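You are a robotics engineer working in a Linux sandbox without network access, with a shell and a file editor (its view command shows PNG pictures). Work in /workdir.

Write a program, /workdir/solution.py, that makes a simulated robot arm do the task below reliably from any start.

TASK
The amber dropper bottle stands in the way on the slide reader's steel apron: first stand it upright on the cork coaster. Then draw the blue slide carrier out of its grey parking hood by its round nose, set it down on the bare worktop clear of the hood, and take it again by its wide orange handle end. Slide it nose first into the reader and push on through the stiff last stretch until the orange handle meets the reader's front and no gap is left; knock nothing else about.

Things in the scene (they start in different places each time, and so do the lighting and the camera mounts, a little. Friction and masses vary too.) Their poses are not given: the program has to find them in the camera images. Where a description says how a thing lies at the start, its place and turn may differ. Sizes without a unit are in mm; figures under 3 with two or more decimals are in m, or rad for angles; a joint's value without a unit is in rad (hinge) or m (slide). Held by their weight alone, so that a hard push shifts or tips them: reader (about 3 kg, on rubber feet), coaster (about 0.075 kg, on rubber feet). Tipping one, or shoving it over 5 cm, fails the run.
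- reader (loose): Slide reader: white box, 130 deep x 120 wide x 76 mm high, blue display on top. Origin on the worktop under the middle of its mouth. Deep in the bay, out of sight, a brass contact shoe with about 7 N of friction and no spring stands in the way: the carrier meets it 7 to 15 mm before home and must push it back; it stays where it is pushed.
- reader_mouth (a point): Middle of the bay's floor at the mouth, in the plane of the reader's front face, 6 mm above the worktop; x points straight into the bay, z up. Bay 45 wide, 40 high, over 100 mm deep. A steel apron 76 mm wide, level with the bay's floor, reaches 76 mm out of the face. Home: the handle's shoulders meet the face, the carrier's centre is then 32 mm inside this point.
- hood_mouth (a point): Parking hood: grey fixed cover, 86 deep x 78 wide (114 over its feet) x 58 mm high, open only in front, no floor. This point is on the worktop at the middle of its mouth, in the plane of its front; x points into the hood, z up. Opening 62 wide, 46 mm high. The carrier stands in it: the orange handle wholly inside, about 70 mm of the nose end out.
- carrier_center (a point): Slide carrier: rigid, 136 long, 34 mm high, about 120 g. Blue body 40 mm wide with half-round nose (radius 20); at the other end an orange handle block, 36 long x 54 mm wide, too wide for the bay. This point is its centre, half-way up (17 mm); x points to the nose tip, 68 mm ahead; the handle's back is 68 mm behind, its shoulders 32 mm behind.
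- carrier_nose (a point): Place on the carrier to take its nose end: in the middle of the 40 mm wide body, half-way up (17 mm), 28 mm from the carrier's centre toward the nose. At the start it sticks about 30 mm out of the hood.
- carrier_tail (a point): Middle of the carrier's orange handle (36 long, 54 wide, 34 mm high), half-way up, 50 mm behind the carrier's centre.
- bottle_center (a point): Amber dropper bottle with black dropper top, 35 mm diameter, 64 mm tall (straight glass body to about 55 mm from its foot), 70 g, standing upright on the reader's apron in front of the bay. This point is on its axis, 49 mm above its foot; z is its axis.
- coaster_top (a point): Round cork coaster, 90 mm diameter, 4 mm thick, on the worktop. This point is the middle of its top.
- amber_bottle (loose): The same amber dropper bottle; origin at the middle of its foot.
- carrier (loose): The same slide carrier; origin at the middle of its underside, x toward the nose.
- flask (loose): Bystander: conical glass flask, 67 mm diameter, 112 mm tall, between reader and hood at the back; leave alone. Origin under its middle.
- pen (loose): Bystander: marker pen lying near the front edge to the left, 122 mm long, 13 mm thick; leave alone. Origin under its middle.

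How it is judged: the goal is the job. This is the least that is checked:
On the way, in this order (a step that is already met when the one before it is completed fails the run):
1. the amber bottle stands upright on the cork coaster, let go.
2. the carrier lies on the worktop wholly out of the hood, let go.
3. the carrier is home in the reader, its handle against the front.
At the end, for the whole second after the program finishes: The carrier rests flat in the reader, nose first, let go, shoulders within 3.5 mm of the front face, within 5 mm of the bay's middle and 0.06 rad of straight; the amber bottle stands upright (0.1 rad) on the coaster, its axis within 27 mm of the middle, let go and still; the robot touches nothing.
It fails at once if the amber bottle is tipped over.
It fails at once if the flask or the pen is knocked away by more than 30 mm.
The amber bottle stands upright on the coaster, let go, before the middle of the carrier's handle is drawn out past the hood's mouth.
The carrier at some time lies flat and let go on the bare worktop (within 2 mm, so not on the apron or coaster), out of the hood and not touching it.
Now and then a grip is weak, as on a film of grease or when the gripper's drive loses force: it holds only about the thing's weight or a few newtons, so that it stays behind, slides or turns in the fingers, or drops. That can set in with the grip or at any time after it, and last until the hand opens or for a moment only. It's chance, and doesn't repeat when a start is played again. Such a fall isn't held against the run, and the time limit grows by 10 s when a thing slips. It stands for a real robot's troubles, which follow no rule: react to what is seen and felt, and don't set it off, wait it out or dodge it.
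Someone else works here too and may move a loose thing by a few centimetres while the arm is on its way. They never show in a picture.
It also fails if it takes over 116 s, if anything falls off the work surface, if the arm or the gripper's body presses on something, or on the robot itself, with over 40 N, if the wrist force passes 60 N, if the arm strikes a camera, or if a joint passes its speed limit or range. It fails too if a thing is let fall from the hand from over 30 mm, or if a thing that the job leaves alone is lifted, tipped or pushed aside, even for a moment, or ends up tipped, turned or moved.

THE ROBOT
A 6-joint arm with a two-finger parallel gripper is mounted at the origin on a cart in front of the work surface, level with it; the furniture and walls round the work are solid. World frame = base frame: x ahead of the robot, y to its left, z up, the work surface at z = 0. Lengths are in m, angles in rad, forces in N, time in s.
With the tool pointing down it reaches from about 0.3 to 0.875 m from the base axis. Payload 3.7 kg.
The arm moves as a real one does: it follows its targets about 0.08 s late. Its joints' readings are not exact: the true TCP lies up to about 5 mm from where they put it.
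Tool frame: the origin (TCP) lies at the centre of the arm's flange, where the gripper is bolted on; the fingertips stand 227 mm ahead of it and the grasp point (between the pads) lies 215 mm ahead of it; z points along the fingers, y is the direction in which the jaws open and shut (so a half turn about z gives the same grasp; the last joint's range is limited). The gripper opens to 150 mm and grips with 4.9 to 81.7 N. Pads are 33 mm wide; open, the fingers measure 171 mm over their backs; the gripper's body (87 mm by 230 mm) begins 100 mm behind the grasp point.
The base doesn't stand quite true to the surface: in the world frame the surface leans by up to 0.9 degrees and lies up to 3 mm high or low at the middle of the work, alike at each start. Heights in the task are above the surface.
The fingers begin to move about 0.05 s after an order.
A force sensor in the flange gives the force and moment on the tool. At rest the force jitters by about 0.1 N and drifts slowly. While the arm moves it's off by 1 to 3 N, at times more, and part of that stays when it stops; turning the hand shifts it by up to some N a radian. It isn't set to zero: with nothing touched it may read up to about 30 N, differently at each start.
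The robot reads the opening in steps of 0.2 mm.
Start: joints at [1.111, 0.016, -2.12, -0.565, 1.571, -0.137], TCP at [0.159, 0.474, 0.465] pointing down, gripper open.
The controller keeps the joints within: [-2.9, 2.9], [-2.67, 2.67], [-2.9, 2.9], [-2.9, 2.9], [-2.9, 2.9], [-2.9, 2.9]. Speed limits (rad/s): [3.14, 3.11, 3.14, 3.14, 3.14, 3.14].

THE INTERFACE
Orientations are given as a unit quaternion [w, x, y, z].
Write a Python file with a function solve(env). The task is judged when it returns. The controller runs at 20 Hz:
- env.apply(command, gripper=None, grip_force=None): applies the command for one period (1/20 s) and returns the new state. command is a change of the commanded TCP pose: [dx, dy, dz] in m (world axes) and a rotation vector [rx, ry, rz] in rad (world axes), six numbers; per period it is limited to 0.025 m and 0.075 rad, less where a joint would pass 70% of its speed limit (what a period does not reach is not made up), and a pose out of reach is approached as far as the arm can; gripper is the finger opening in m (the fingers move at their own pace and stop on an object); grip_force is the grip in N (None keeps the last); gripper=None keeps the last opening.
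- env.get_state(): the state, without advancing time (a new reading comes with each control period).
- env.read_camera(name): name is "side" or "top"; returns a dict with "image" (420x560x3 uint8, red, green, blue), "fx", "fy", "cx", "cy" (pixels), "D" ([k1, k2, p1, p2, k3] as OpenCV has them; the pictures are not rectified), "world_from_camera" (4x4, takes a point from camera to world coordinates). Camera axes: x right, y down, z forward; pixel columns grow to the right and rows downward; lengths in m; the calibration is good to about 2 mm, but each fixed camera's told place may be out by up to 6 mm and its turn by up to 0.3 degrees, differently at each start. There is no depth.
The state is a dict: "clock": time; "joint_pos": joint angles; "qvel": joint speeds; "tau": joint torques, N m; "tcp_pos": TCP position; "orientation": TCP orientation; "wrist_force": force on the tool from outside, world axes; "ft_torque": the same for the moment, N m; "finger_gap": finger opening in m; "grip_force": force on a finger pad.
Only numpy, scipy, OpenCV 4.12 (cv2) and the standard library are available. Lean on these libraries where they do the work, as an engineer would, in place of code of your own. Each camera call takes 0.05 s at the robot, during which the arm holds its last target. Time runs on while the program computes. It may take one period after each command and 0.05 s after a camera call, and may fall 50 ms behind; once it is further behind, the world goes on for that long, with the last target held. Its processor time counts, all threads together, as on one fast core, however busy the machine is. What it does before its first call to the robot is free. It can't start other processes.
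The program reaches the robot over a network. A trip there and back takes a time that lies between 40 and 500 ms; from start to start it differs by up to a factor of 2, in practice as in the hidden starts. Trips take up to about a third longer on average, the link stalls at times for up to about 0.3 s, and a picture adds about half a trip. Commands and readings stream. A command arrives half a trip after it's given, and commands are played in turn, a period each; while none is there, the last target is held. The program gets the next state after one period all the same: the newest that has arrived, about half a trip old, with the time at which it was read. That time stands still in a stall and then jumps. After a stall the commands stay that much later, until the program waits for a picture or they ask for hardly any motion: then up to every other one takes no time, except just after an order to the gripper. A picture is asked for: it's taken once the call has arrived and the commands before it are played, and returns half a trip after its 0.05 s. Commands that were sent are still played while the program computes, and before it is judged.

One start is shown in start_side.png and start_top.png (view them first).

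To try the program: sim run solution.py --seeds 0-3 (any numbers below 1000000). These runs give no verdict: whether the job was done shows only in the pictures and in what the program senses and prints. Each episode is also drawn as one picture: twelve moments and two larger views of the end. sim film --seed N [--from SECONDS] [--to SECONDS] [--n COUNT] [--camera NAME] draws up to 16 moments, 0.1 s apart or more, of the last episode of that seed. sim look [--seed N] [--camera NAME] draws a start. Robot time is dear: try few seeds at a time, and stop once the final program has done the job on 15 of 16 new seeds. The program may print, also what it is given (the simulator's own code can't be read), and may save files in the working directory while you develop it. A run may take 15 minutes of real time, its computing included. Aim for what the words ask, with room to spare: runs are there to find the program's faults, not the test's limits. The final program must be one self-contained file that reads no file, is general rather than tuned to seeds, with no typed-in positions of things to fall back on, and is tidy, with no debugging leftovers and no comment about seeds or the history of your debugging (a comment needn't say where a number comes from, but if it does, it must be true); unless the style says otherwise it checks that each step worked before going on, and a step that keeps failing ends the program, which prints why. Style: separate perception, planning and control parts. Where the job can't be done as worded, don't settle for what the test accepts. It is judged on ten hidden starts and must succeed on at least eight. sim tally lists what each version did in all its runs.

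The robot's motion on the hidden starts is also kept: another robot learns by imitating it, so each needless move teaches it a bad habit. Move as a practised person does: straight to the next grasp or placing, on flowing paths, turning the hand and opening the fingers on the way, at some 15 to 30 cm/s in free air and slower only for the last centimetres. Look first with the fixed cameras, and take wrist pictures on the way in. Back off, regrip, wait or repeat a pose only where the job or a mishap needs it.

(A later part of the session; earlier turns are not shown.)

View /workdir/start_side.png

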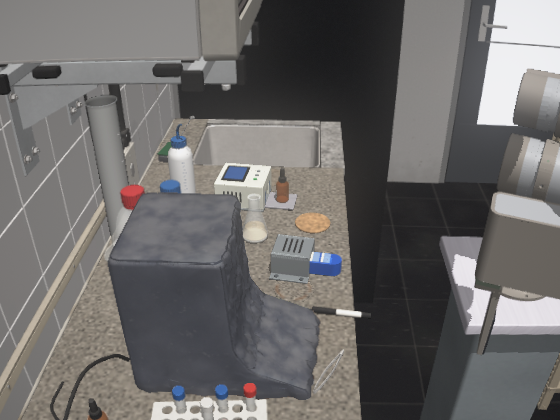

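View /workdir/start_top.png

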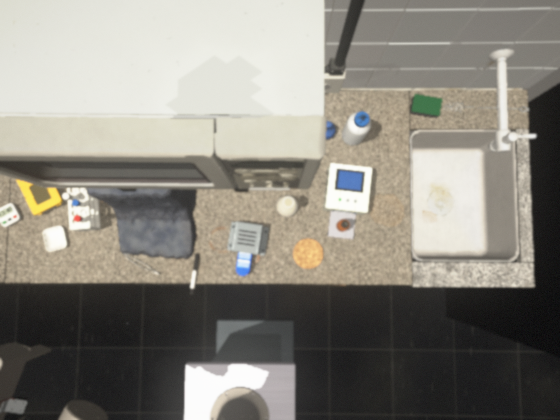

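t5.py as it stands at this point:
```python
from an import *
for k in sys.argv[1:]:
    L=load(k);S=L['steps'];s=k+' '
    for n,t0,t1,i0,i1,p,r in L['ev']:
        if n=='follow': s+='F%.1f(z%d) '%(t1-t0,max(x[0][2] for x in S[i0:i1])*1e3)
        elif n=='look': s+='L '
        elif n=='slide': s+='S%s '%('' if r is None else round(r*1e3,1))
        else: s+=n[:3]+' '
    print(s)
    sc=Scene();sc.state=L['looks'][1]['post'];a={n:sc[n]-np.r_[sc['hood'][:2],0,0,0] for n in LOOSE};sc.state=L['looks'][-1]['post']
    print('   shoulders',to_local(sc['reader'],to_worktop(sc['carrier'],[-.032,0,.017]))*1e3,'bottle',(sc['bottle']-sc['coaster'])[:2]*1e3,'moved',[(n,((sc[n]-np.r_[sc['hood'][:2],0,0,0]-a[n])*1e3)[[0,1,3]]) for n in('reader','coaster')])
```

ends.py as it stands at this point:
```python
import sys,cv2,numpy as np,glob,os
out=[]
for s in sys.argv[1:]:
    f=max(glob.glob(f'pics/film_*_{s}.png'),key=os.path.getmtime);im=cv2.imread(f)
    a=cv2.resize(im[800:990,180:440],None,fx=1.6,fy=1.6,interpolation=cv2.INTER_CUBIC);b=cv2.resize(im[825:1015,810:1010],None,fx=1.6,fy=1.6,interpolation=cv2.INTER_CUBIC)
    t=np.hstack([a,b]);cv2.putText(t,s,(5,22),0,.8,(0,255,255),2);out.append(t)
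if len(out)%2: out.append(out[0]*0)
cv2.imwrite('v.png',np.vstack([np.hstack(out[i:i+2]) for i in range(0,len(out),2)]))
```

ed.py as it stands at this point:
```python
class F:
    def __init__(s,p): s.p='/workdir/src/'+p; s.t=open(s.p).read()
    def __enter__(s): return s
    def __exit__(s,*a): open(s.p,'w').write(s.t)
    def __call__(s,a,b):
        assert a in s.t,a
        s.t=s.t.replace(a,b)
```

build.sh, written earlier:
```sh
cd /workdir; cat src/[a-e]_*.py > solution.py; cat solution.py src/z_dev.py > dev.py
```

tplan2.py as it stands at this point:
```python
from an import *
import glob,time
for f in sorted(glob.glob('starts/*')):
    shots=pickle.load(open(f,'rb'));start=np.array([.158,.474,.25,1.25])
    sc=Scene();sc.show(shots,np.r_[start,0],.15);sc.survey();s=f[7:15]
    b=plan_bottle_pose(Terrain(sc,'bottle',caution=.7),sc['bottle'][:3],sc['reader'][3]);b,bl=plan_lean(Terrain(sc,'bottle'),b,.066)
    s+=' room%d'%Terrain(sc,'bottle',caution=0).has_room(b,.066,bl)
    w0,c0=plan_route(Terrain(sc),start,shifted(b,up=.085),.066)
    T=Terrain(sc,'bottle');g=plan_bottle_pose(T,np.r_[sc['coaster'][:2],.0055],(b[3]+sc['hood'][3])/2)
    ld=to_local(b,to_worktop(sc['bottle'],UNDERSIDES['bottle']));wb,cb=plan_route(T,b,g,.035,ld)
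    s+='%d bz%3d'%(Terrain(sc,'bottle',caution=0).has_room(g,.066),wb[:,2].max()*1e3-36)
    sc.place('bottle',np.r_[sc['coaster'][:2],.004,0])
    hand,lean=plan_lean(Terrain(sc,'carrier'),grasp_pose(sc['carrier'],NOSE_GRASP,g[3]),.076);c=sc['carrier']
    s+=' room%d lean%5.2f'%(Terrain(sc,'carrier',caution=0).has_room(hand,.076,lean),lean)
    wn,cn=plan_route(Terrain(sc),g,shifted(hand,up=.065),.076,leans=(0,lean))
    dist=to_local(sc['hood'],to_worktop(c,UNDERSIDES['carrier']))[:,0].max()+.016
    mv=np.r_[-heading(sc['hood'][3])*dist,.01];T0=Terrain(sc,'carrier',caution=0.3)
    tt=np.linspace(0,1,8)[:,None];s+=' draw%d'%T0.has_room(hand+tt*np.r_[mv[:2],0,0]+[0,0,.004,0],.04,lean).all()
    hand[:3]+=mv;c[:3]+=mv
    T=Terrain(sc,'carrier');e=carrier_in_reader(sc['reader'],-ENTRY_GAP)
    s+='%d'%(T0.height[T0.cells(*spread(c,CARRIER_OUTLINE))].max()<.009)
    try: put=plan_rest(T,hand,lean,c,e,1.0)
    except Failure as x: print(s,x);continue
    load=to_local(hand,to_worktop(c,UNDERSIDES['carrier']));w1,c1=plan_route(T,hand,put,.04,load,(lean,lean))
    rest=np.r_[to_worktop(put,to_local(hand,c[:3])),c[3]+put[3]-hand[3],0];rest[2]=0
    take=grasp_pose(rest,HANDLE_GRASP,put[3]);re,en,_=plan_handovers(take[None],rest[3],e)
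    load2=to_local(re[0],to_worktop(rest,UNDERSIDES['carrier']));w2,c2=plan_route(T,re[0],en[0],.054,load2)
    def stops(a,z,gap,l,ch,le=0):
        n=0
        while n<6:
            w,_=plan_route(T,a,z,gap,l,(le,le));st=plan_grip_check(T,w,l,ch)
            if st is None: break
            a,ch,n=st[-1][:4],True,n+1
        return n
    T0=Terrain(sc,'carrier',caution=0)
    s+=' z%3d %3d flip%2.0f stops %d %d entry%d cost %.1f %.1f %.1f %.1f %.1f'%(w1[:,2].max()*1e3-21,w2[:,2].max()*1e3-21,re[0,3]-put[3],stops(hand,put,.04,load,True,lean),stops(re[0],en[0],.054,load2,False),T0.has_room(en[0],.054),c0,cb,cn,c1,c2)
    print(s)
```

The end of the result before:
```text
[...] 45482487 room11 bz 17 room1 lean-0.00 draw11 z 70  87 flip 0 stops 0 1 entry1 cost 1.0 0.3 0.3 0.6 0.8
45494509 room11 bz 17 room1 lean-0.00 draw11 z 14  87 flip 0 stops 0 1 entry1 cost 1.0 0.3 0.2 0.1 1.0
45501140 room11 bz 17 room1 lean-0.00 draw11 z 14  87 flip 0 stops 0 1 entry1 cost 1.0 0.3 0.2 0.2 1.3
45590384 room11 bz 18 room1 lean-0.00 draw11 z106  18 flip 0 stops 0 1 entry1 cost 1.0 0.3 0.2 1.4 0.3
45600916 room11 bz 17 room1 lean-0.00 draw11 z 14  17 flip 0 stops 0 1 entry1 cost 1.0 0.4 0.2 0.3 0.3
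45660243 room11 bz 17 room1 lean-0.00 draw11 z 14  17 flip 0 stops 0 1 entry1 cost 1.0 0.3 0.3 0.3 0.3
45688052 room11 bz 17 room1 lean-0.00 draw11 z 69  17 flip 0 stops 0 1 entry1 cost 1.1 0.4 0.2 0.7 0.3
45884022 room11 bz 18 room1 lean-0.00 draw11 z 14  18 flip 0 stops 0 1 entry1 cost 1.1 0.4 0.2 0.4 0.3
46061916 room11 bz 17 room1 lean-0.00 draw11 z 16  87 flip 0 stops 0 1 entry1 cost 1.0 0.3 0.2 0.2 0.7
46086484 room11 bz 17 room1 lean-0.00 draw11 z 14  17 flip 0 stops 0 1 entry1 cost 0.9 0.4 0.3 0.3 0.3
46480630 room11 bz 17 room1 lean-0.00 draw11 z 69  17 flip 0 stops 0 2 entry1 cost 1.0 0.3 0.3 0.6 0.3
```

```bash
cd /workdir && sed -e "s/for f in sorted(glob.glob('starts\/\*')):/for f in ['starts\/%s.pkl'%k for k in '42676558 42992472 43103144 44397254 44609640'.split()]:/" -e "s/    print(s)$/    u=(wn[:,0]>.535)\&(wn[:,1]>-.13);print(s[:8],wn[:,2].max()*1e3,wn[u,2].max()*1e3,wn[wn[:,2].argmax()]*1e3,g*1e3)/" tplan2.py > t6.py; python3 t6.py; sim run dev.py --seeds 207-209,302
```

```text
42676558 136.0000034570694 121.26666609446207 [471.8  31.5 136.   -4.9  -0. ] [ 551.9 -114.3   41.5 -119.5]
42992472 120.71365665047858 112.12358834151084 [523.6 -60.2 120.7 -42.9 -91.7] [ 507.9 -128.2   41.5  -31.1]
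43103144 120.58730016591608 114.36412324876018 [524.1 -67.7 120.6  81.5 -90.5] [ 496.  -128.7   41.5   67.8]
44397254 120.9635039155153 120.9635039155153 [ 574.2  -49.9  121.    36.  -108.3] [ 567.2 -120.9   41.5    2.7]
44609640 136.0000034570694 122.18749967962503 [ 472.8   55.9  136.  -225.9   -0. ] [ 555.8 -106.    41.5  -98.3]
seed 207: ran (35.58 s, 3.34 s of it while the program computed)
  peaks (forces smoothed over 0.04 s; joint_speed as a share of its limit): {'wrist_N': 12.41, 'joint_speed': 0.47}; upsets: ['coaster was moved 16 mm at 3.6 s']
  printed:
    log 42138713
    carry: the grip has lost its force
    load_carrier: the carrier is slipping in the fingers
    Done: the bottle is on the coaster and the carrier is home.
seed 208: ran (39.58 s, 3.98 s of it while the program computed)
  peaks (forces smoothed over 0.04 s; joint_speed as a share of its limit): {'wrist_N': 14.76, 'joint_speed': 0.49}
  printed:
    log 46061916
    carry: the grip has lost its force
    load_carrier: the carrier is slipping in the fingers
    Done: the bottle is on the coaster and the carrier is home.
seed 209: ran (34.8 s, 2.52 s of it while the program computed)
  peaks (forces smoothed over 0.04 s; joint_speed as a share of its limit): {'wrist_N': 15.75, 'joint_speed': 0.57}
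  printed:
    log 42967353
    Done: the bottle is on the coaster and the carrier is home.
seed 302: ran (35.66 s, 2.73 s of it while the program computed)
  peaks (forces smoothed over 0.04 s; joint_speed as a share of its limit): {'wrist_N': 14.92, 'joint_speed': 0.52}; upsets: ['coaster was moved 35 mm at 3.9 s']
  printed:
    log 44397254
    Done: the bottle is on the coaster and the carrier is home.
seed 207 drawn, picture: /workdir/pics/film_118_207.png
seed 208 drawn, picture: /workdir/pics/film_118_208.png
seed 209 drawn, picture: /workdir/pics/film_118_209.png
seed 302 drawn, picture: /workdir/pics/film_118_302.png
4 run
```

```bash
cd /workdir && python3 t5.py 42138713 46061916 42967353 44397254; for k in 42138713 46061916; do python3 an.py $k | sed -n '22,75p' | cut -c1-200; done; python3 ends.py 207 208 209 302
```

View /workdir/v.png

```text
42138713 F4.4(z252) L F1.4(z126) tak F0.2(z55) L F1.3(z55) tou rel F1.2(z87) L F1.1(z86) tak F0.2(z25) S L F2.1(z35) tou rel L F1.1(z22) tak F0.4(z30) L F0.4(z30) rel L F0.5(z30) tak F0.8(z36) L F0.9(z37) L F1.1(z38) L F1.6(z38) L S8.5 rel F1.2(z140) L 
   shoulders [-0.1 -0.  24.4] bottle [ 1.8 -3.1] moved [('reader', array([0.2, 0.4, 1.4])), ('coaster', array([ -0.2,   0.5, -14.2]))]
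46061916 F4.4(z252) L F1.3(z126) tak F0.2(z55) L F1.3(z55) tou rel F1.1(z87) L F1.1(z86) tak F0.2(z25) S L F1.5(z36) tou rel L F1.1(z22) tak F0.2(z34) L F1.3(z108) L L F2.3(z112) tou rel L F0.6(z23) tak F0.2(z35) L F2.5(z108) L S7.8 rel F1.2(z140) L 
   shoulders [ 0.8 -0.9 23.9] bottle [ 1.7 -1. ] moved [('reader', array([0.1, 0.4, 2.3])), ('coaster', array([ 0. , -0. ,  0.3]))]
42967353 F3.8(z252) L F1.5(z126) tak F0.2(z55) L F1.3(z55) tou rel F1.2(z87) L F1.1(z86) tak F0.2(z25) S L F2.1(z35) tou rel L F2.9(z71) L F1.0(z70) tak F0.2(z34) L F1.6(z38) L S9.5 rel F1.2(z140) L 
   shoulders [ 0.5 -0.6 23.6] bottle [ 2.2 -3.4] moved [('reader', array([0.2, 0.3, 1.9])), ('coaster', array([0.1, 0.3, 5.6]))]
44397254 F4.7(z252) L F1.3(z126) tak F0.2(z55) L F1.8(z55) L F1.1(z52) tou rel F1.4(z121) L F1.1(z90) tak F0.2(z29) S L F2.3(z39) tou rel L F1.2(z26) tak F0.8(z36) L F1.4(z38) L F1.0(z38) L S9.4 rel F1.2(z140) L 
   shoulders [ 1.1 -0.1 23.9] bottle [ 1.5 -3.9] moved [('reader', array([-0. , -0.2,  1.2])), ('coaster', array([ 0.2, -0. , 17.3]))]
take       19.30-19.75 [295:304] [ 417.3 -121.7   20.9 -167.8] Fmax [-0.9  0.3  0.6] gap 54.0 grip 22.0 
follow     19.75-20.10 [304:311] [ 414.  -126.5   30.7 -169.5] Fmax [-0.9  0.8  1.5] gap 54.0 grip 2.5 
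look       20.10-20.61 [311:311] [ 414.  -126.5   30.7 -169.5] Fmax [0. 0. 0.] gap 54.0 grip 2.5 
follow     20.61-21.03 [311:315] [ 414.  -126.5   30.7 -169.5] Fmax [0.5 0.6 0.7] gap 54.0 grip 8.0 
release    21.03-21.23 [315:319] [ 414.  -126.5   30.7 -169.5] Fmax [0.4 0.6 0.9] gap 54.7 grip 0.0 
look       21.23-21.74 [319:319] [ 414.  -126.5   30.7 -169.5] Fmax [0. 0. 0.] gap 54.7 grip 0.0 
follow     21.74-22.29 [319:326] [ 415.1 -121.6   20.7 -169.7] Fmax [-0.8  0.6  1.7] gap 75.9 grip 0.0 
take       22.29-22.74 [326:335] [ 415.1 -121.6   20.7 -169.7] Fmax [-0.5  0.6  1.2] gap 54.0 grip 22.0 
follow     22.74-23.54 [335:351] [ 374.9 -182.7   36.  -191.6] Fmax [-1.   1.3 -1.5] gap 54.0 grip 22.0 
look       23.54-23.81 [351:351] [ 374.9 -182.7   36.  -191.6] Fmax [0. 0. 0.] gap 54.0 grip 22.0 
follow     23.81-24.68 [351:365] [ 375.1 -249.3   37.4 -191.6] Fmax [ 0.6  2.  -0.9] gap 54.0 grip 22.0 
look       24.68-24.93 [365:365] [ 375.1 -249.3   37.4 -191.6] Fmax [0. 0. 0.] gap 54.0 grip 22.0 
follow     24.93-26.02 [365:383] [ 375.8 -339.7   38.  -202.8] Fmax [ 0.7  1.9 -0.9] gap 54.0 grip 22.0 
look       26.02-26.27 [383:383] [ 375.8 -339.7   38.  -202.8] Fmax [0. 0. 0.] gap 54.0 grip 22.0 
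follow     26.27-27.87 [383:412] [ 377.5 -306.1   30.  -322.9] Fmax [ 1.6 -4.  -1.1] gap 54.0 grip 22.0 
look       27.87-28.38 [412:412] [ 377.5 -306.1   30.  -322.9] Fmax [0. 0. 0.] gap 54.0 grip 22.0 
slide      28.38-32.17 [412:483] [ 495.1 -316.1   30.  -322.9] Fmax [-11.    1.7   2. ] gap 54.0 grip 22.0 0.008502672142369994
release    32.17-32.37 [483:487] [ 495.1 -316.1   30.  -322.9] Fmax [-13.2   1.4   2.1] gap 54.2 grip 0.0 
follow     32.37-33.57 [487:511] [ 402.4 -256.9  140.  -322.9] Fmax [-2.1  1.5  2.2] gap 75.9 grip 0.0 
look       33.57-34.08 [511:511] [ 402.4 -256.9  140.  -322.9] Fmax [0. 0. 0.] gap 75.9 grip 0.0 
1 t=5.4 2 reader [-0.3  3.4 -0.6] coaster [16.5  5.1] bottle [-0.2  3.5] carrier [-0.1  3.2  0.7] hand [ 0.  -0.4  1.4  0.9]
2 t=7.8 1 reader [ 0.  -0.4 -0.1] coaster [-0.1 -0.5] bottle(held) [-1.3  0.  -1.2  0.  -3.3] carrier [-0.1 -0.5  0.2] hand [ 0.2  0.1 -1.2 -0.2]
3 t=11.6 2 reader [-0.1  1.  -0.1] coaster [-0.1  1.1] bottle [ 1.1 -1.1] carrier [ 0.1  0.9 -1.3] hand [0.  0.  2.2 1.3]
4 t=14.8 1 reader [ 0.4 -0.  -0.3] coaster [ 0.4 -0. ] bottle [ 0.9 -0.1] carrier(held) [-0.8 -0.  -0.4  0.2 -9.9] hand [-0.8 -0.1  0.7  1. ]
5 t=18.2 2 reader [ 0.1  0.3 -0.6] coaster [0.2 0.4] bottle [0.2 0. ] carrier [ 1.1 -0.   2.3] hand [-0.9 -0.2  1.1  0.7]
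6 t=20.6 2 reader [-0.4  0.2  0.2] coaster [-0.4  0.1] bottle [-0.4 -0. ] carrier(held) [  4.8  -0.9 -10.8  -1.1  -5. ] hand [-1.   0.3  0.6  0.9]
7 t=21.7 2 reader [ 0.1  0.  -0. ] coaster [ 0.1 -0. ] bottle [ 0.1 -0.1] carrier [ 0.6  0.1 -2.1] hand [-1.1  0.3  1.2  0.7]
8 t=23.8 1 reader [-0.1  0.2 -0.1] coaster [-0.1  0.2] bottle [-0.1  0.2] carrier(held) [-0.6 -0.3  1.2 -0.1 -2.4] hand [-0.1 -0.3  2.4 -0.3]
9 t=24.9 1 reader [-0.   0.1  0. ] coaster [-0.   0.1] bottle [0.  0.1] carrier(held) [ 0.  -0.1  0.3 -0.2 -3.7] hand [-0.2 -0.1  1.3 -0.2]
10 t=26.3 1 reader [-0.   0.1  0. ] coaster [-0.   0.1] bottle [0.  0.1] carrier(held) [-1.1 -0.1  0.7  0.3 -0.9] hand [-0.2 -0.2  1.9 -0.3]
11 t=28.4 2 reader [0.2 0.4 0.5] coaster [0.2 0.3] bottle [0.1 0.2] carrier(held) [ 1.5 -0.2  0.5 -0.7  6.9] hand [-1.1  0.1  0.2 -0.5]
12 t=34.1 2 reader [ 0.6 -0.1  1.9] coaster [0.  0.1] bottle [0.1 0. ] carrier [-2.8  0.2  0.3] hand [-1.  -0.   0.5  0.4]
final shoulders [-0.1 -0.  24.4] -1.575470972984494 bottle [ 1.8 -3.1]
take       19.54-20.04 [286:296] [ 549.5 -123.7   20.8 -101.5] Fmax [-0.7 -0.7 -0.8] gap 54.0 grip 22.8 
follow     20.04-20.29 [296:301] [ 549.5 -123.7   34.8 -101.5] Fmax [-1.4 -0.3  2.9] gap 54.0 grip 22.0 
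look       20.29-20.63 [301:301] [ 549.5 -123.7   34.8 -101.5] Fmax [0. 0. 0.] gap 54.0 grip 22.0 
follow     20.63-21.98 [301:325] [ 499.1 -239.8  108.2 -226.6] Fmax [-2.8 -3.5 -2.6] gap 54.0 grip 22.0 
look       21.98-22.32 [325:325] [ 499.1 -239.8  108.2 -226.6] Fmax [0. 0. 0.] gap 54.0 grip 22.0 
look       22.32-23.22 [325:325] [ 499.1 -239.8  108.2 -226.6] Fmax [0. 0. 0.] gap 54.0 grip 22.0 
follow     23.22-25.56 [325:356] [ 533.2 -195.6   24.2 -174.2] Fmax [-4.3 -4.7 -2. ] gap 54.0 grip 8.0 
touch_down 25.56-26.21 [356:369] [ 533.2 -195.6   23.7 -174.2] Fmax [-2.1  1.9  7.7] gap 54.0 grip 8.0 
release    26.21-26.41 [369:373] [ 533.2 -195.6   23.7 -174.2] Fmax [-3.   2.2 11.9] gap 54.0 grip 8.0 
look       26.41-27.07 [373:373] [ 533.2 -195.6   23.7 -174.2] Fmax [0. 0. 0.] gap 54.0 grip 8.0 
follow     27.07-27.62 [373:378] [ 535.2 -193.7   21.1 -174.2] Fmax [-0.2 -0.1 -1.2] gap 75.9 grip 0.0 
take       27.62-28.12 [378:388] [ 535.2 -193.7   21.1 -174.2] Fmax [ 0.6  0.6 -1.8] gap 54.0 grip 22.8 
follow     28.12-28.38 [388:393] [ 535.2 -193.7   35.1 -174.2] Fmax [-0.9  0.7 -1.4] gap 54.0 grip 22.0 
look       28.38-28.72 [393:393] [ 535.2 -193.7   35.1 -174.2] Fmax [0. 0. 0.] gap 54.0 grip 22.0 
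follow     28.72-31.25 [393:441] [ 374.1 -262.1   30.  -336.5] Fmax [-5.4 -3.7 -3.9] gap 54.0 grip 22.0 
look       31.25-31.93 [441:441] [ 374.1 -262.1   30.  -336.5] Fmax [0. 0. 0.] gap 54.0 grip 22.0 
slide      31.93-35.98 [441:517] [ 493.6 -289.    30.  -336.5] Fmax [-10.    2.7   2.4] gap 54.0 grip 22.0 0.00783659499526801
release    35.98-36.17 [517:521] [ 493.6 -289.    30.  -336.5] Fmax [-13.4   3.4   3.5] gap 54.0 grip 22.0 
follow     36.17-37.38 [521:545] [ 398.7 -233.4  140.  -336.5] Fmax [-6.6 -1.4  2.7] gap 75.9 grip 0.0 
look       37.38-38.05 [545:545] [ 398.7 -233.4  140.  -336.5] Fmax [0. 0. 0.] gap 75.9 grip 0.0 
1 t=5.6 2 reader [-1.6  3.4 -0.3] coaster [-1.4  3.4] bottle [-1.5  3.5] carrier [-1.5  3.3 -2.2] hand [ 0.2 -0.3  1.3 -0.2]
2 t=8.2 1 reader [ 0.2 -0.7 -0.2] coaster [ 0.1 -0.7] bottle(held) [-1.2  0.1 -2.  -0.  -8. ] carrier [ 0.2 -0.7 -0.2] hand [ 0.   0.2 -1.6 -0. ]
3 t=12.1 2 reader [-0.1  0.7  1.2] coaster [-0.2  0.7] bottle [1.5 0. ] carrier [-0.3  0.8 -0.8] hand [-0.1 -0.6  2.6 -2.5]
4 t=15.5 1 reader [-0.4  0.1  0.2] coaster [-0.4  0.1] bottle [-0.3  0.1] carrier(held) [-0.6 -0.1 -0.9 -0.2 -1.1] hand [ 0.5 -0.2  1.5 -0.7]
5 t=18.4 2 reader [-0.2 -0.1  0.5] coaster [-0.2 -0.2] bottle [-0.1 -0.2] carrier [0.3 1.8 0.6] hand [-0.1  0.   1.9 -1.3]
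6 t=20.6 1 reader [-0.  -0.2  0.1] coaster [-0.1 -0.3] bottle [-0.1 -0.2] carrier(held) [ 2.3 -0.3 -2.4 -1.9 -8.3] hand [-0.2  0.1 -1.2  0.2]
7 t=22.3 1 reader [-0.1 -0.  -0.3] coaster [-0. -0.] bottle [-0.1 -0. ] carrier(held) [ -4.3   0.1 -12.5   1.1 195.6] hand [ 0.3 -0.1  0.6  0.8]
8 t=23.2 2 reader [-0.4  0.7  0.4] coaster [-0.3  0.6] bottle [-0.3  0.4] carrier(held) [ -0.6  -0.6   0.9  -1.2 -21.4] hand [ 0.  -0.3  2.  -0.9]
9 t=27.1 2 reader [-0.  -0.2  0.4] coaster [-0.  -0.2] bottle [-0.  -0.1] carrier [ 1.6 -0.6 -0.1] hand [-0.9  0.8  1.  -0.4]
10 t=28.7 1 reader [ 0.  -0.1 -0.1] coaster [ 0.  -0.1] bottle [ 0.  -0.1] carrier(held) [ 3.   0.1 -1.6  2.  -7.9] hand [-0.   0.1 -0.9  0.2]
11 t=31.9 2 reader [ 0.1  0.2 -0. ] coaster [0.1 0.2] bottle [0.1 0.1] carrier(held) [-2.4 -0.2  0.7 -0.5 -7. ] hand [-0.2  0.   1.3  0.1]
12 t=38.0 2 reader [-0.   0.3  0.3] coaster [0.  0.1] bottle [0. 0.] carrier [-3.4  0.2  1.8] hand [-0.3 -0.2  1.5 -3. ]
final shoulders [ 0.8 -0.9 23.9] 1.536577730583577 bottle [ 1.7 -1. ]
```

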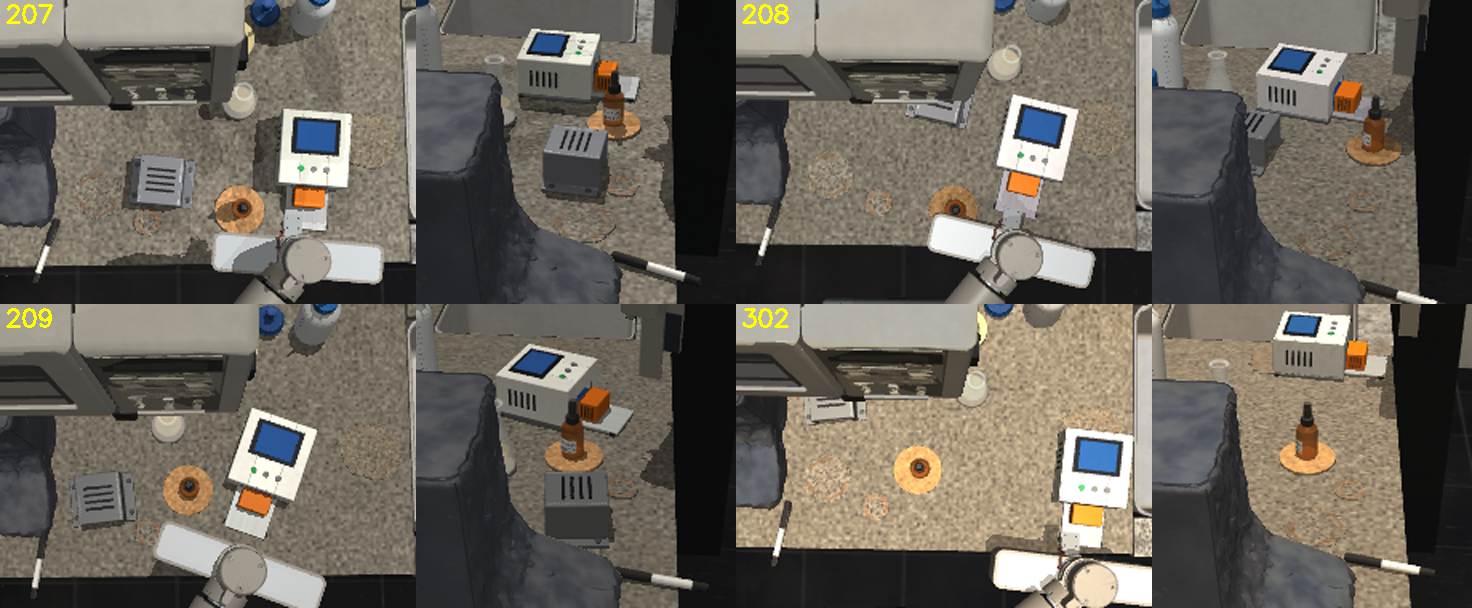

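```bash
cd /workdir && python3 - <<'E'
from ed import F
with F('e_job.py') as r:
    r('''landing=0.0, checked=False):
        """Carry the held thing to the hand pose that `target` gives.

        The grip is checked by eye before a slip could do harm, and whenever something is felt.
        """
        for _ in range(TRIES):
            terrain, way, load = self.loaded_route(target())
            stretch = plan_grip_check(terrain, way, load, checked)
''','''landing=0.0, proven=False):
        """Carry the held thing to the hand pose that `target` gives.

        The grip is checked by eye whenever something is felt, and before a slip could do
        harm until it is `proven` by having held over a stretch of the way.
        """
        for checks in range(TRIES):
            terrain, way, load = self.loaded_route(target())
            stretch = None if proven else plan_grip_check(terrain, way, load, checked=checks > 0)
''')
    r('''                self.arm.follow(stretch, CARRY_SPEED, mind_grip=True)
''','''                self.arm.follow(stretch, CARRY_SPEED, mind_grip=True)
                proven = len(stretch) > 1       # more than a lift-off
''')
    r('''            self.check_grip()
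            checked = True
''','''            self.check_grip()
''')
    r('checked=distance > 0','proven=distance > 0');r('checked=attempt > 0','proven=attempt > 0')
E
sh build.sh; python3 -m pyflakes solution.py; awk 'length>120' solution.py; md5sum solution.py; sim run solution.py --seeds 400-403 | grep -v drawn; sim run solution.py --seeds 404-407| grep -v drawn; python3 ends.py 400 401 402 403 404 405 406 407
```

View /workdir/v.png

```text
e4b155cfa4d08380a92da6ade03f1da7  solution.py
seed 400: ran (32.61 s, 2.72 s of it while the program computed)
  peaks (forces smoothed over 0.04 s; joint_speed as a share of its limit): {'wrist_N': 14.55, 'joint_speed': 0.37}
  printed:
    Done: the bottle is on the coaster and the carrier is home.
seed 401: ran (34.73 s, 2.85 s of it while the program computed)
  peaks (forces smoothed over 0.04 s; joint_speed as a share of its limit): {'wrist_N': 14.56, 'joint_speed': 0.51}; upsets: ['coaster was moved 19 mm at 4.2 s']
  printed:
    Done: the bottle is on the coaster and the carrier is home.
seed 402: ran (33.49 s, 2.81 s of it while the program computed)
  peaks (forces smoothed over 0.04 s; joint_speed as a share of its limit): {'wrist_N': 14.0, 'joint_speed': 0.5}; upsets: ['coaster was moved 20 mm at 4.1 s']
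  printed:
    Done: the bottle is on the coaster and the carrier is home.
seed 403: ran (32.34 s, 2.58 s of it while the program computed)
  peaks (forces smoothed over 0.04 s; joint_speed as a share of its limit): {'wrist_N': 13.8, 'joint_speed': 0.41}; upsets: ['coaster was moved 28 mm at 4.1 s']
  printed:
    unpark_carrier: the carrier is slipping in the fingers
    Done: the bottle is on the coaster and the carrier is home.
4 run
seed 404: ran (35.38 s, 3.08 s of it while the program computed)
  peaks (forces smoothed over 0.04 s; joint_speed as a share of its limit): {'wrist_N': 16.05, 'joint_speed': 0.47}; upsets: ['coaster was moved 27 mm at 4.1 s']
  printed:
    carry: the grip has lost its force
    load_carrier: the carrier is slipping in the fingers
    Done: the bottle is on the coaster and the carrier is home.
seed 405: ran (34.77 s, 2.6 s of it while the program computed)
  peaks (forces smoothed over 0.04 s; joint_speed as a share of its limit): {'wrist_N': 13.73, 'joint_speed': 0.4}
  printed:
    Done: the bottle is on the coaster and the carrier is home.
seed 406: ran (35.69 s, 3.73 s of it while the program computed)
  peaks (forces smoothed over 0.04 s; joint_speed as a share of its limit): {'wrist_N': 13.84, 'joint_speed': 0.43}
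  printed:
    Done: the bottle is on the coaster and the carrier is home.
seed 407: ran (47.51 s, 4.02 s of it while the program computed)
  peaks (forces smoothed over 0.04 s; joint_speed as a share of its limit): {'wrist_N': 14.11, 'joint_speed': 0.42}
  printed:
    carry: the grip has lost its force
    load_carrier: the carrier is slipping in the fingers
    unpark_carrier: the carrier is slipping in the fingers
    Done: the bottle is on the coaster and the carrier is home.
4 run
```

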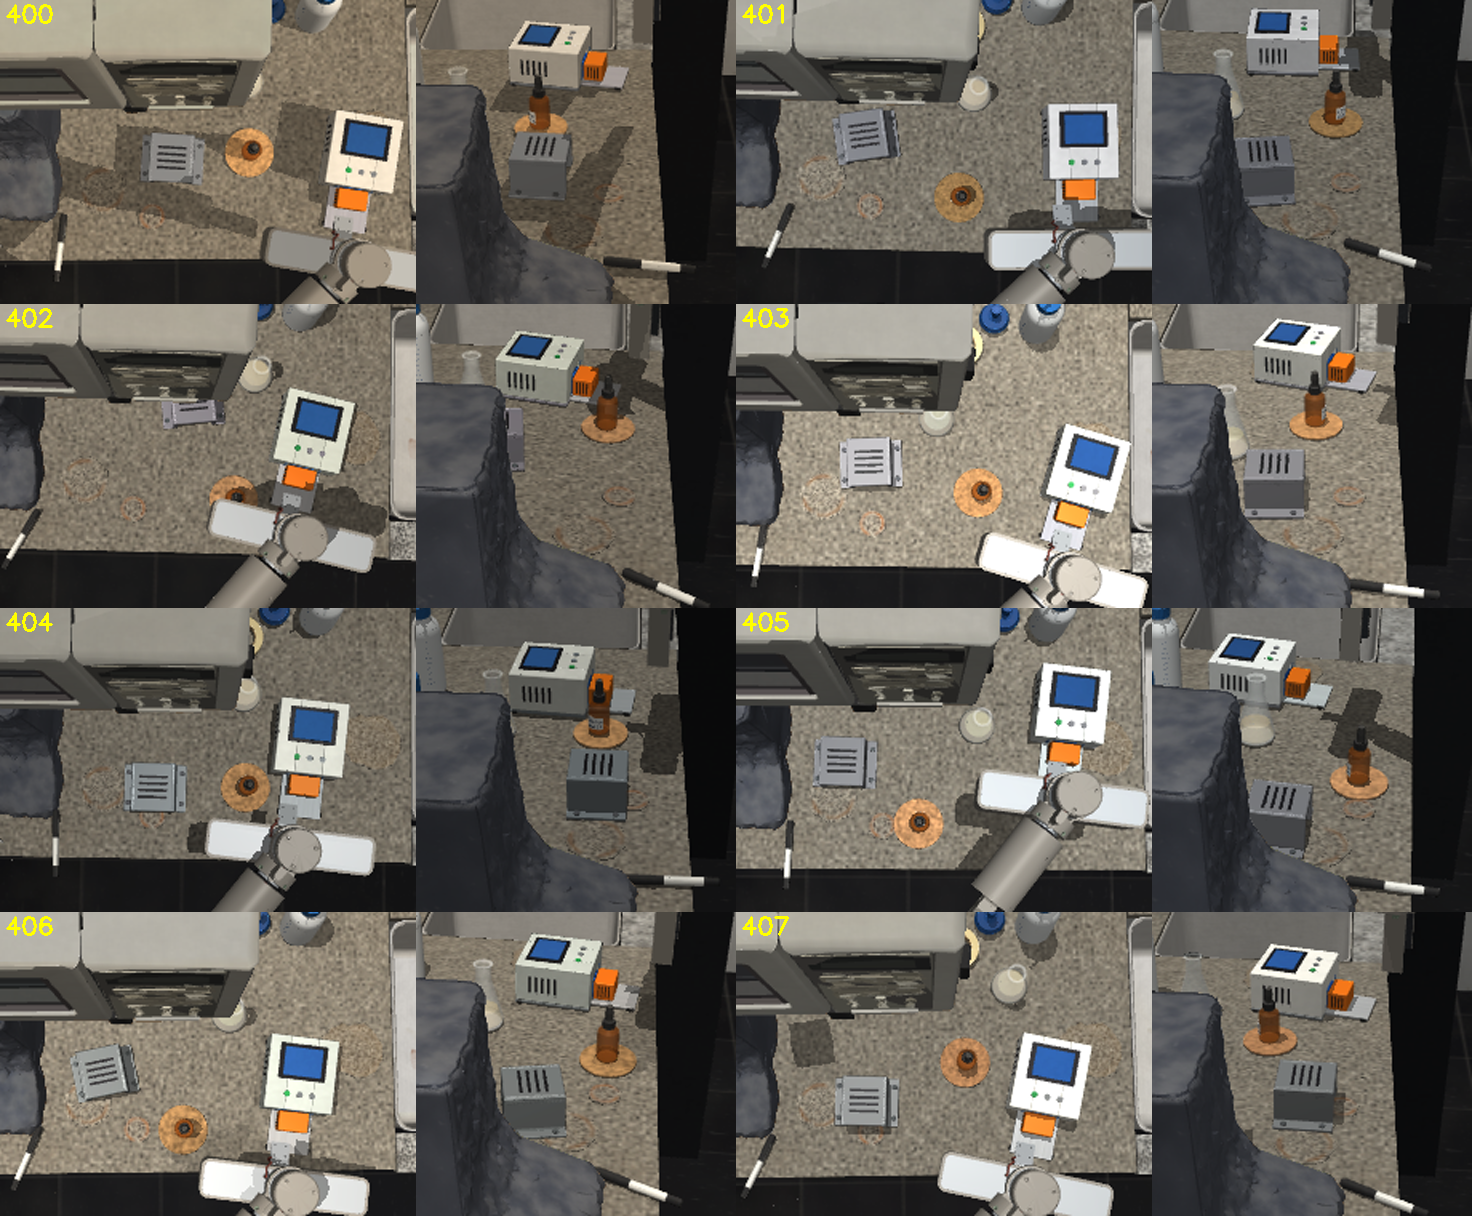

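```bash
cd /workdir && sim film --seed 407 --from 23 --to 42 --n 16 --camera top; sim run solution.py --seeds 408-411 | grep -v drawn; sim run solution.py --seeds 412-415| grep -v drawn; python3 ends.py 408 409 410 411 412 413 414 415; cp $(ls -t pics/part_*_407.png | head -1) v2.png
```

View /workdir/v.png

View /workdir/v2.png

```text
picture: /workdir/pics/part_1_407.png
seed 408: ran (36.06 s, 3.47 s of it while the program computed)
  peaks (forces smoothed over 0.04 s; joint_speed as a share of its limit): {'wrist_N': 17.1, 'joint_speed': 0.53}; upsets: ['coaster was moved 26 mm at 3.8 s']
  printed:
    Done: the bottle is on the coaster and the carrier is home.
seed 409: ran (33.2 s, 2.18 s of it while the program computed)
  peaks (forces smoothed over 0.04 s; joint_speed as a share of its limit): {'wrist_N': 14.56, 'joint_speed': 0.41}
  printed:
    Done: the bottle is on the coaster and the carrier is home.
seed 410: ran (32.66 s, 2.24 s of it while the program computed)
  peaks (forces smoothed over 0.04 s; joint_speed as a share of its limit): {'wrist_N': 14.91, 'joint_speed': 0.38}
  printed:
    Done: the bottle is on the coaster and the carrier is home.
seed 411: ran (30.91 s, 2.38 s of it while the program computed)
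  peaks (forces smoothed over 0.04 s; joint_speed as a share of its limit): {'wrist_N': 13.35, 'joint_speed': 0.36}; upsets: ['coaster was moved 29 mm at 3.9 s']
  printed:
    unpark_carrier: the carrier is slipping in the fingers
    Done: the bottle is on the coaster and the carrier is home.
4 run
seed 412: ran (38.04 s, 2.84 s of it while the program computed)
  peaks (forces smoothed over 0.04 s; joint_speed as a share of its limit): {'wrist_N': 15.96, 'joint_speed': 0.39}
  printed:
    carry: the grip has lost its force
    move_bottle: the bottle is slipping in the fingers
    Done: the bottle is on the coaster and the carrier is home.
seed 413: ran (38.09 s, 3.17 s of it while the program computed)
  peaks (forces smoothed over 0.04 s; joint_speed as a share of its limit): {'wrist_N': 16.94, 'joint_speed': 0.48}; upsets: ['coaster was moved 29 mm at 4.4 s']
  printed:
    Done: the bottle is on the coaster and the carrier is home.
seed 414: ran (33.28 s, 1.97 s of it while the program computed)
  peaks (forces smoothed over 0.04 s; joint_speed as a share of its limit): {'wrist_N': 14.86, 'joint_speed': 0.41}
  printed:
    carry: the grip has lost its force
    move_bottle: the bottle is slipping in the fingers
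    Done: the bottle is on the coaster and the carrier is home.
seed 415: ran (33.4 s, 3.23 s of it while the program computed)
  peaks (forces smoothed over 0.04 s; joint_speed as a share of its limit): {'wrist_N': 11.9, 'joint_speed': 0.41}
  printed:
    Done: the bottle is on the coaster and the carrier is home.
4 run
```

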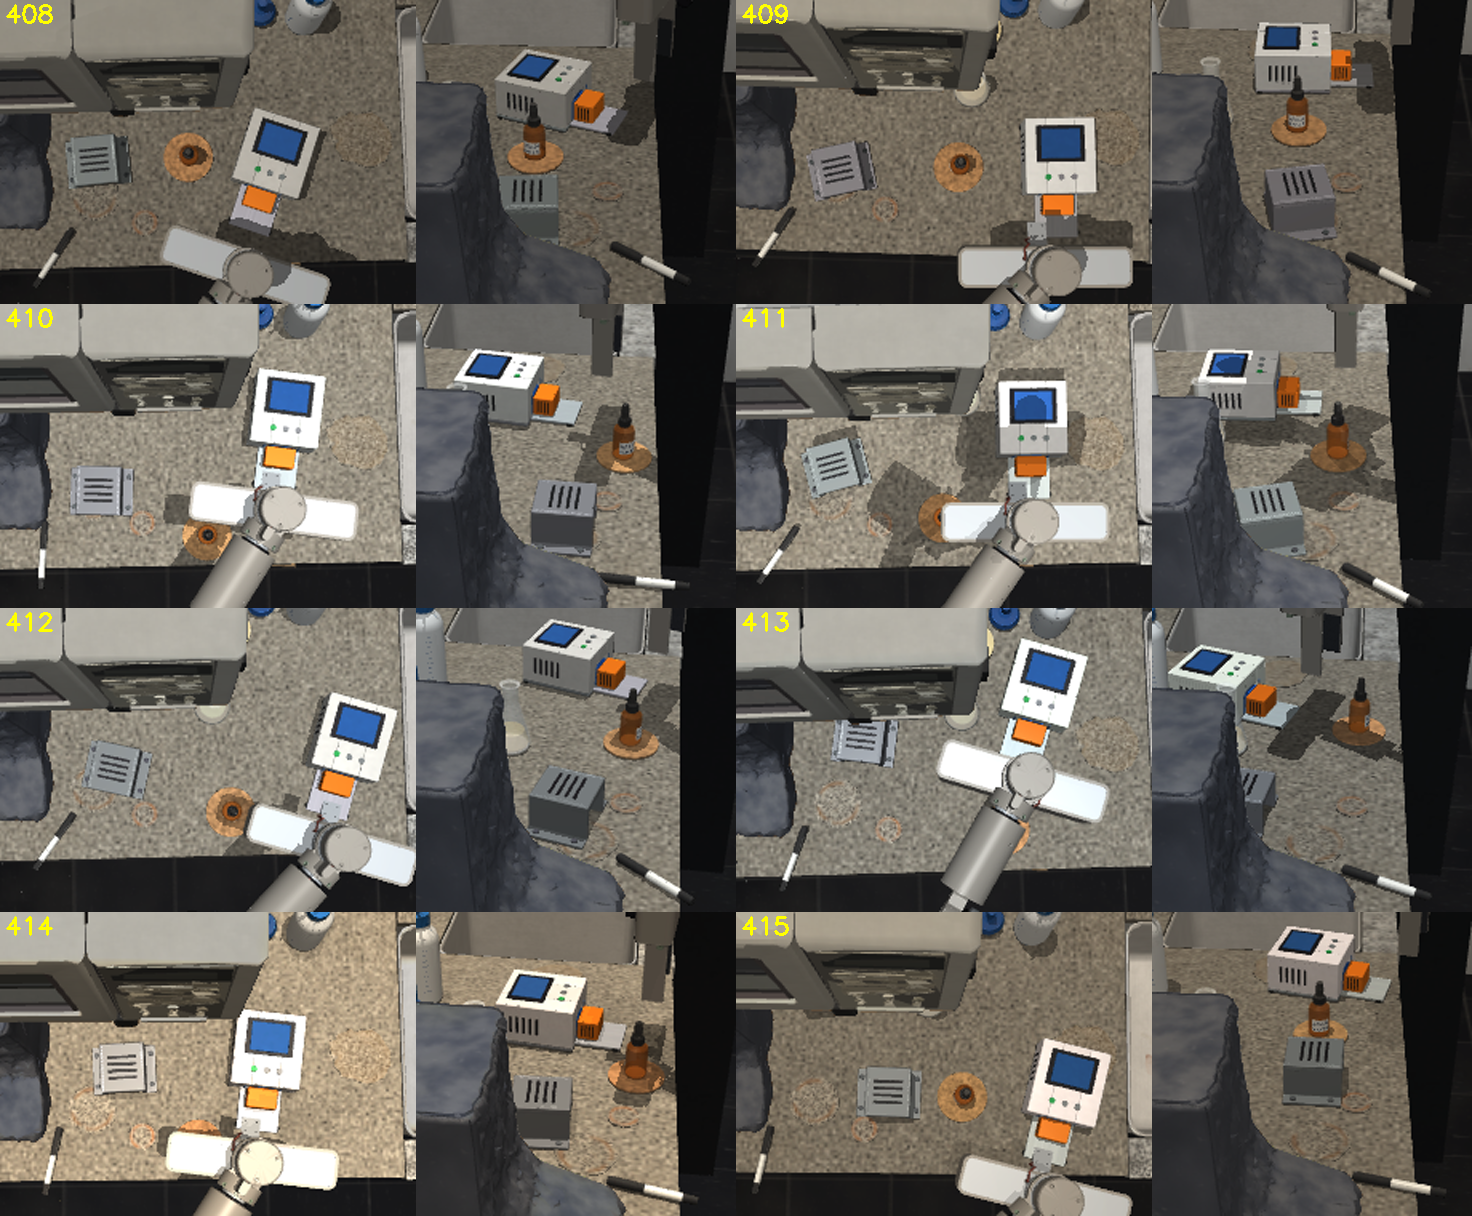

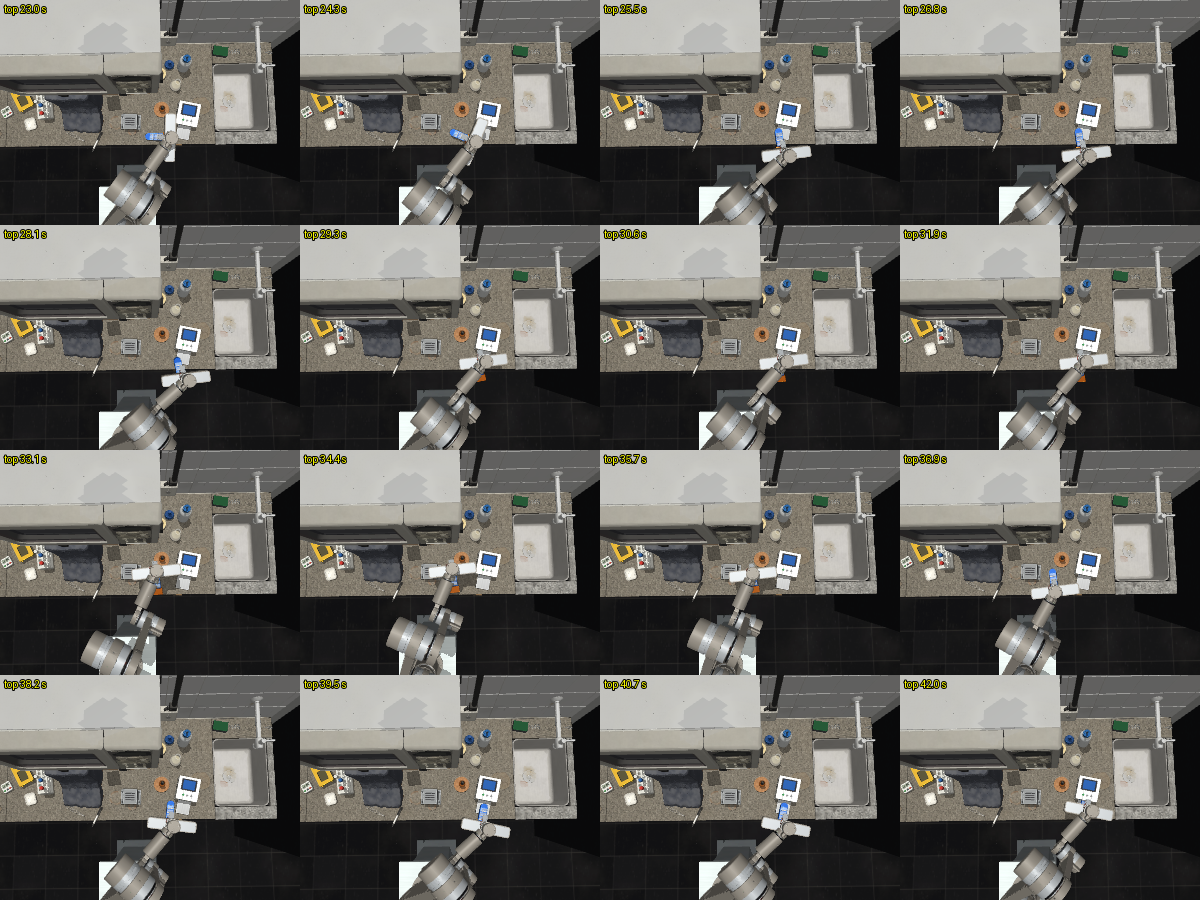

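```bash
cd /workdir && sim film --seed 411 --from 14 --to 21 --n 12 --camera side >/dev/null; python3 - <<'E'
import cv2,glob,os,numpy as np
im=cv2.imread(max(glob.glob('pics/part_*_411.png'),key=os.path.getmtime));h,w=im.shape[0]//3,im.shape[1]//4
t=[cv2.resize(im[r*h+int(.35*h):r*h+int(.75*h),c*w+int(.38*w):c*w+int(.72*w)],None,fx=4,fy=4,interpolation=cv2.INTER_CUBIC) for r in range(3) for c in range(4)]
cv2.imwrite('v.png',np.vstack([np.hstack(t[i:i+4]) for i in (0,4,8)]))
E
sim tally | tail -32; md5sum solution.py; grep -nE "DEBUG|seed|open\(|pickle|print\(" solution.py; grep -E "^(import|from)" solution.py; wc -l solution.py
```

View /workdir/v.png

```text
versions 1-8: 25 runs
version 9, dev.py: 3 runs, on seeds 0,8,14; peak wrist force 32 N, highest fall 0 mm, largest shift of a thing to be left alone 0 mm
version 10, dev.py: 8 runs, on seeds 1-5,7,9-10; peak wrist force 23 N, highest fall 0 mm, largest shift of a thing to be left alone 0 mm
version 11, inj.py: 4 runs, on seeds 1,5,7,9; peak wrist force 43 N, highest fall 5 mm, largest shift of a thing to be left alone 0 mm
version 12, dev.py: 4 runs, on seeds 1,5,8-9; peak wrist force 16 N, highest fall 0 mm, largest shift of a thing to be left alone 0 mm
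version 13, inj.py: 4 runs, on seeds 1,5,8-9; peak wrist force 42 N, highest fall 9 mm, largest shift of a thing to be left alone 0 mm
version 14, inj.py: 4 runs, on seeds 3,6,8-9; peak wrist force 22 N, highest fall 6 mm, largest shift of a thing to be left alone 0 mm
version 15, dev.py: 4 runs, on seeds 100-103; peak wrist force 14 N, highest fall 0 mm, largest shift of a thing to be left alone 0 mm
version 16, solution.py: 16 runs, on seeds 200-215; peak wrist force 33 N, highest fall 1 mm, largest shift of a thing to be left alone 5 mm
version 17, dev.py: 2 runs, on seeds 208-209; peak wrist force 31 N, highest fall 0 mm, largest shift of a thing to be left alone 5 mm
version 18, cap.py: 40 runs, on seeds 300-339; peak wrist force 0 N, highest fall 0 mm, largest shift of a thing to be left alone 0 mm
version 19, dev.py: 4 runs, on seeds 207-209,302; peak wrist force 16 N, highest fall 0 mm, largest shift of a thing to be left alone 0 mm
version 20, solution.py as it stands: 16 runs, on seeds 400-415; peak wrist force 17 N, highest fall 0 mm, largest shift of a thing to be left alone 0 mm
e4b155cfa4d08380a92da6ade03f1da7  solution.py
650:        self.add(self.footprint(ANALYSER), ANALYSER_HEIGHT, 0.012)
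654:                    self.add(self.footprint(corners), corners[:, 2].max(), 0.018 if name == "bottle" else 0.009,
657:            self.add(self.footprint(circle(0.0335) + flask), 0.070, 0.018, hazard=4.0)
658:            self.add(self.footprint(circle(0.018) + flask), FLASK_HEIGHT, 0.018, hazard=4.0)
664:    def footprint(self, corners):
1192:                print(f"carry: {doubt}")
1445:                    print(f"{action.__name__}: {mishap}")
1453:        print("Done: the bottle is on the coaster and the carrier is home.")
1455:        print(f"Stopped: {failure}.")
from collections import Counter, namedtuple
import cv2
import numpy as np
from scipy import ndimage
from scipy.spatial.transform import Rotation
1455 solution.py
```

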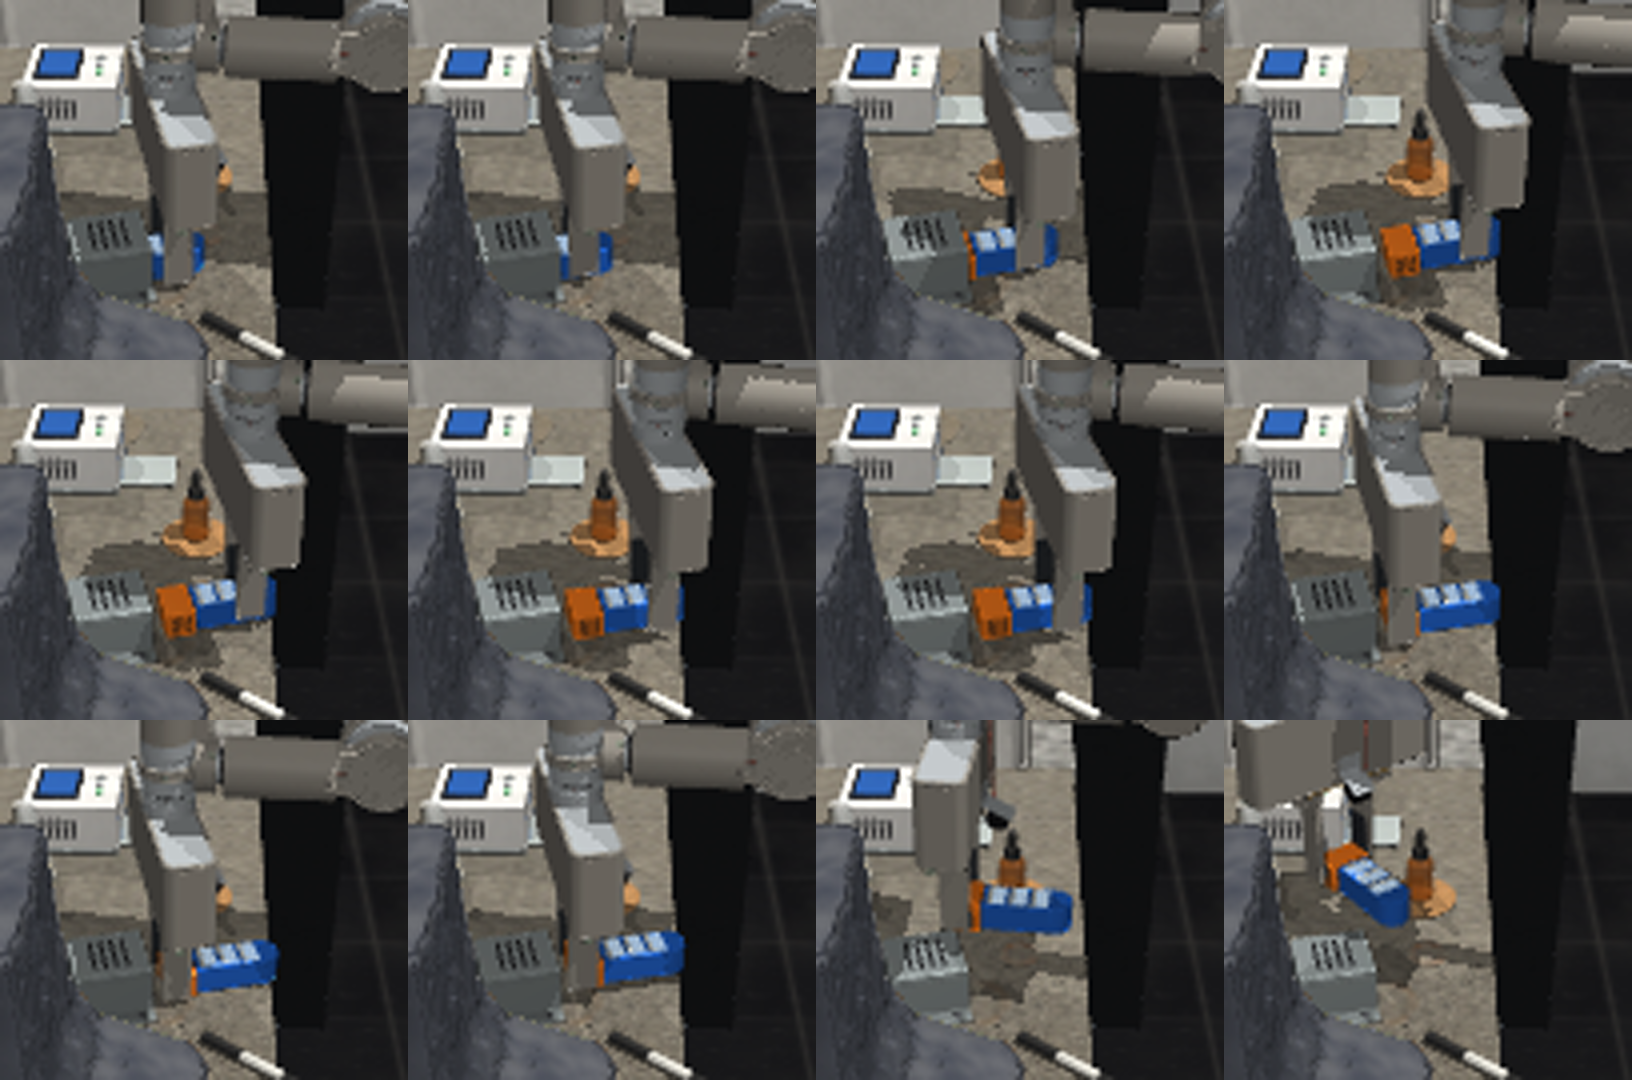

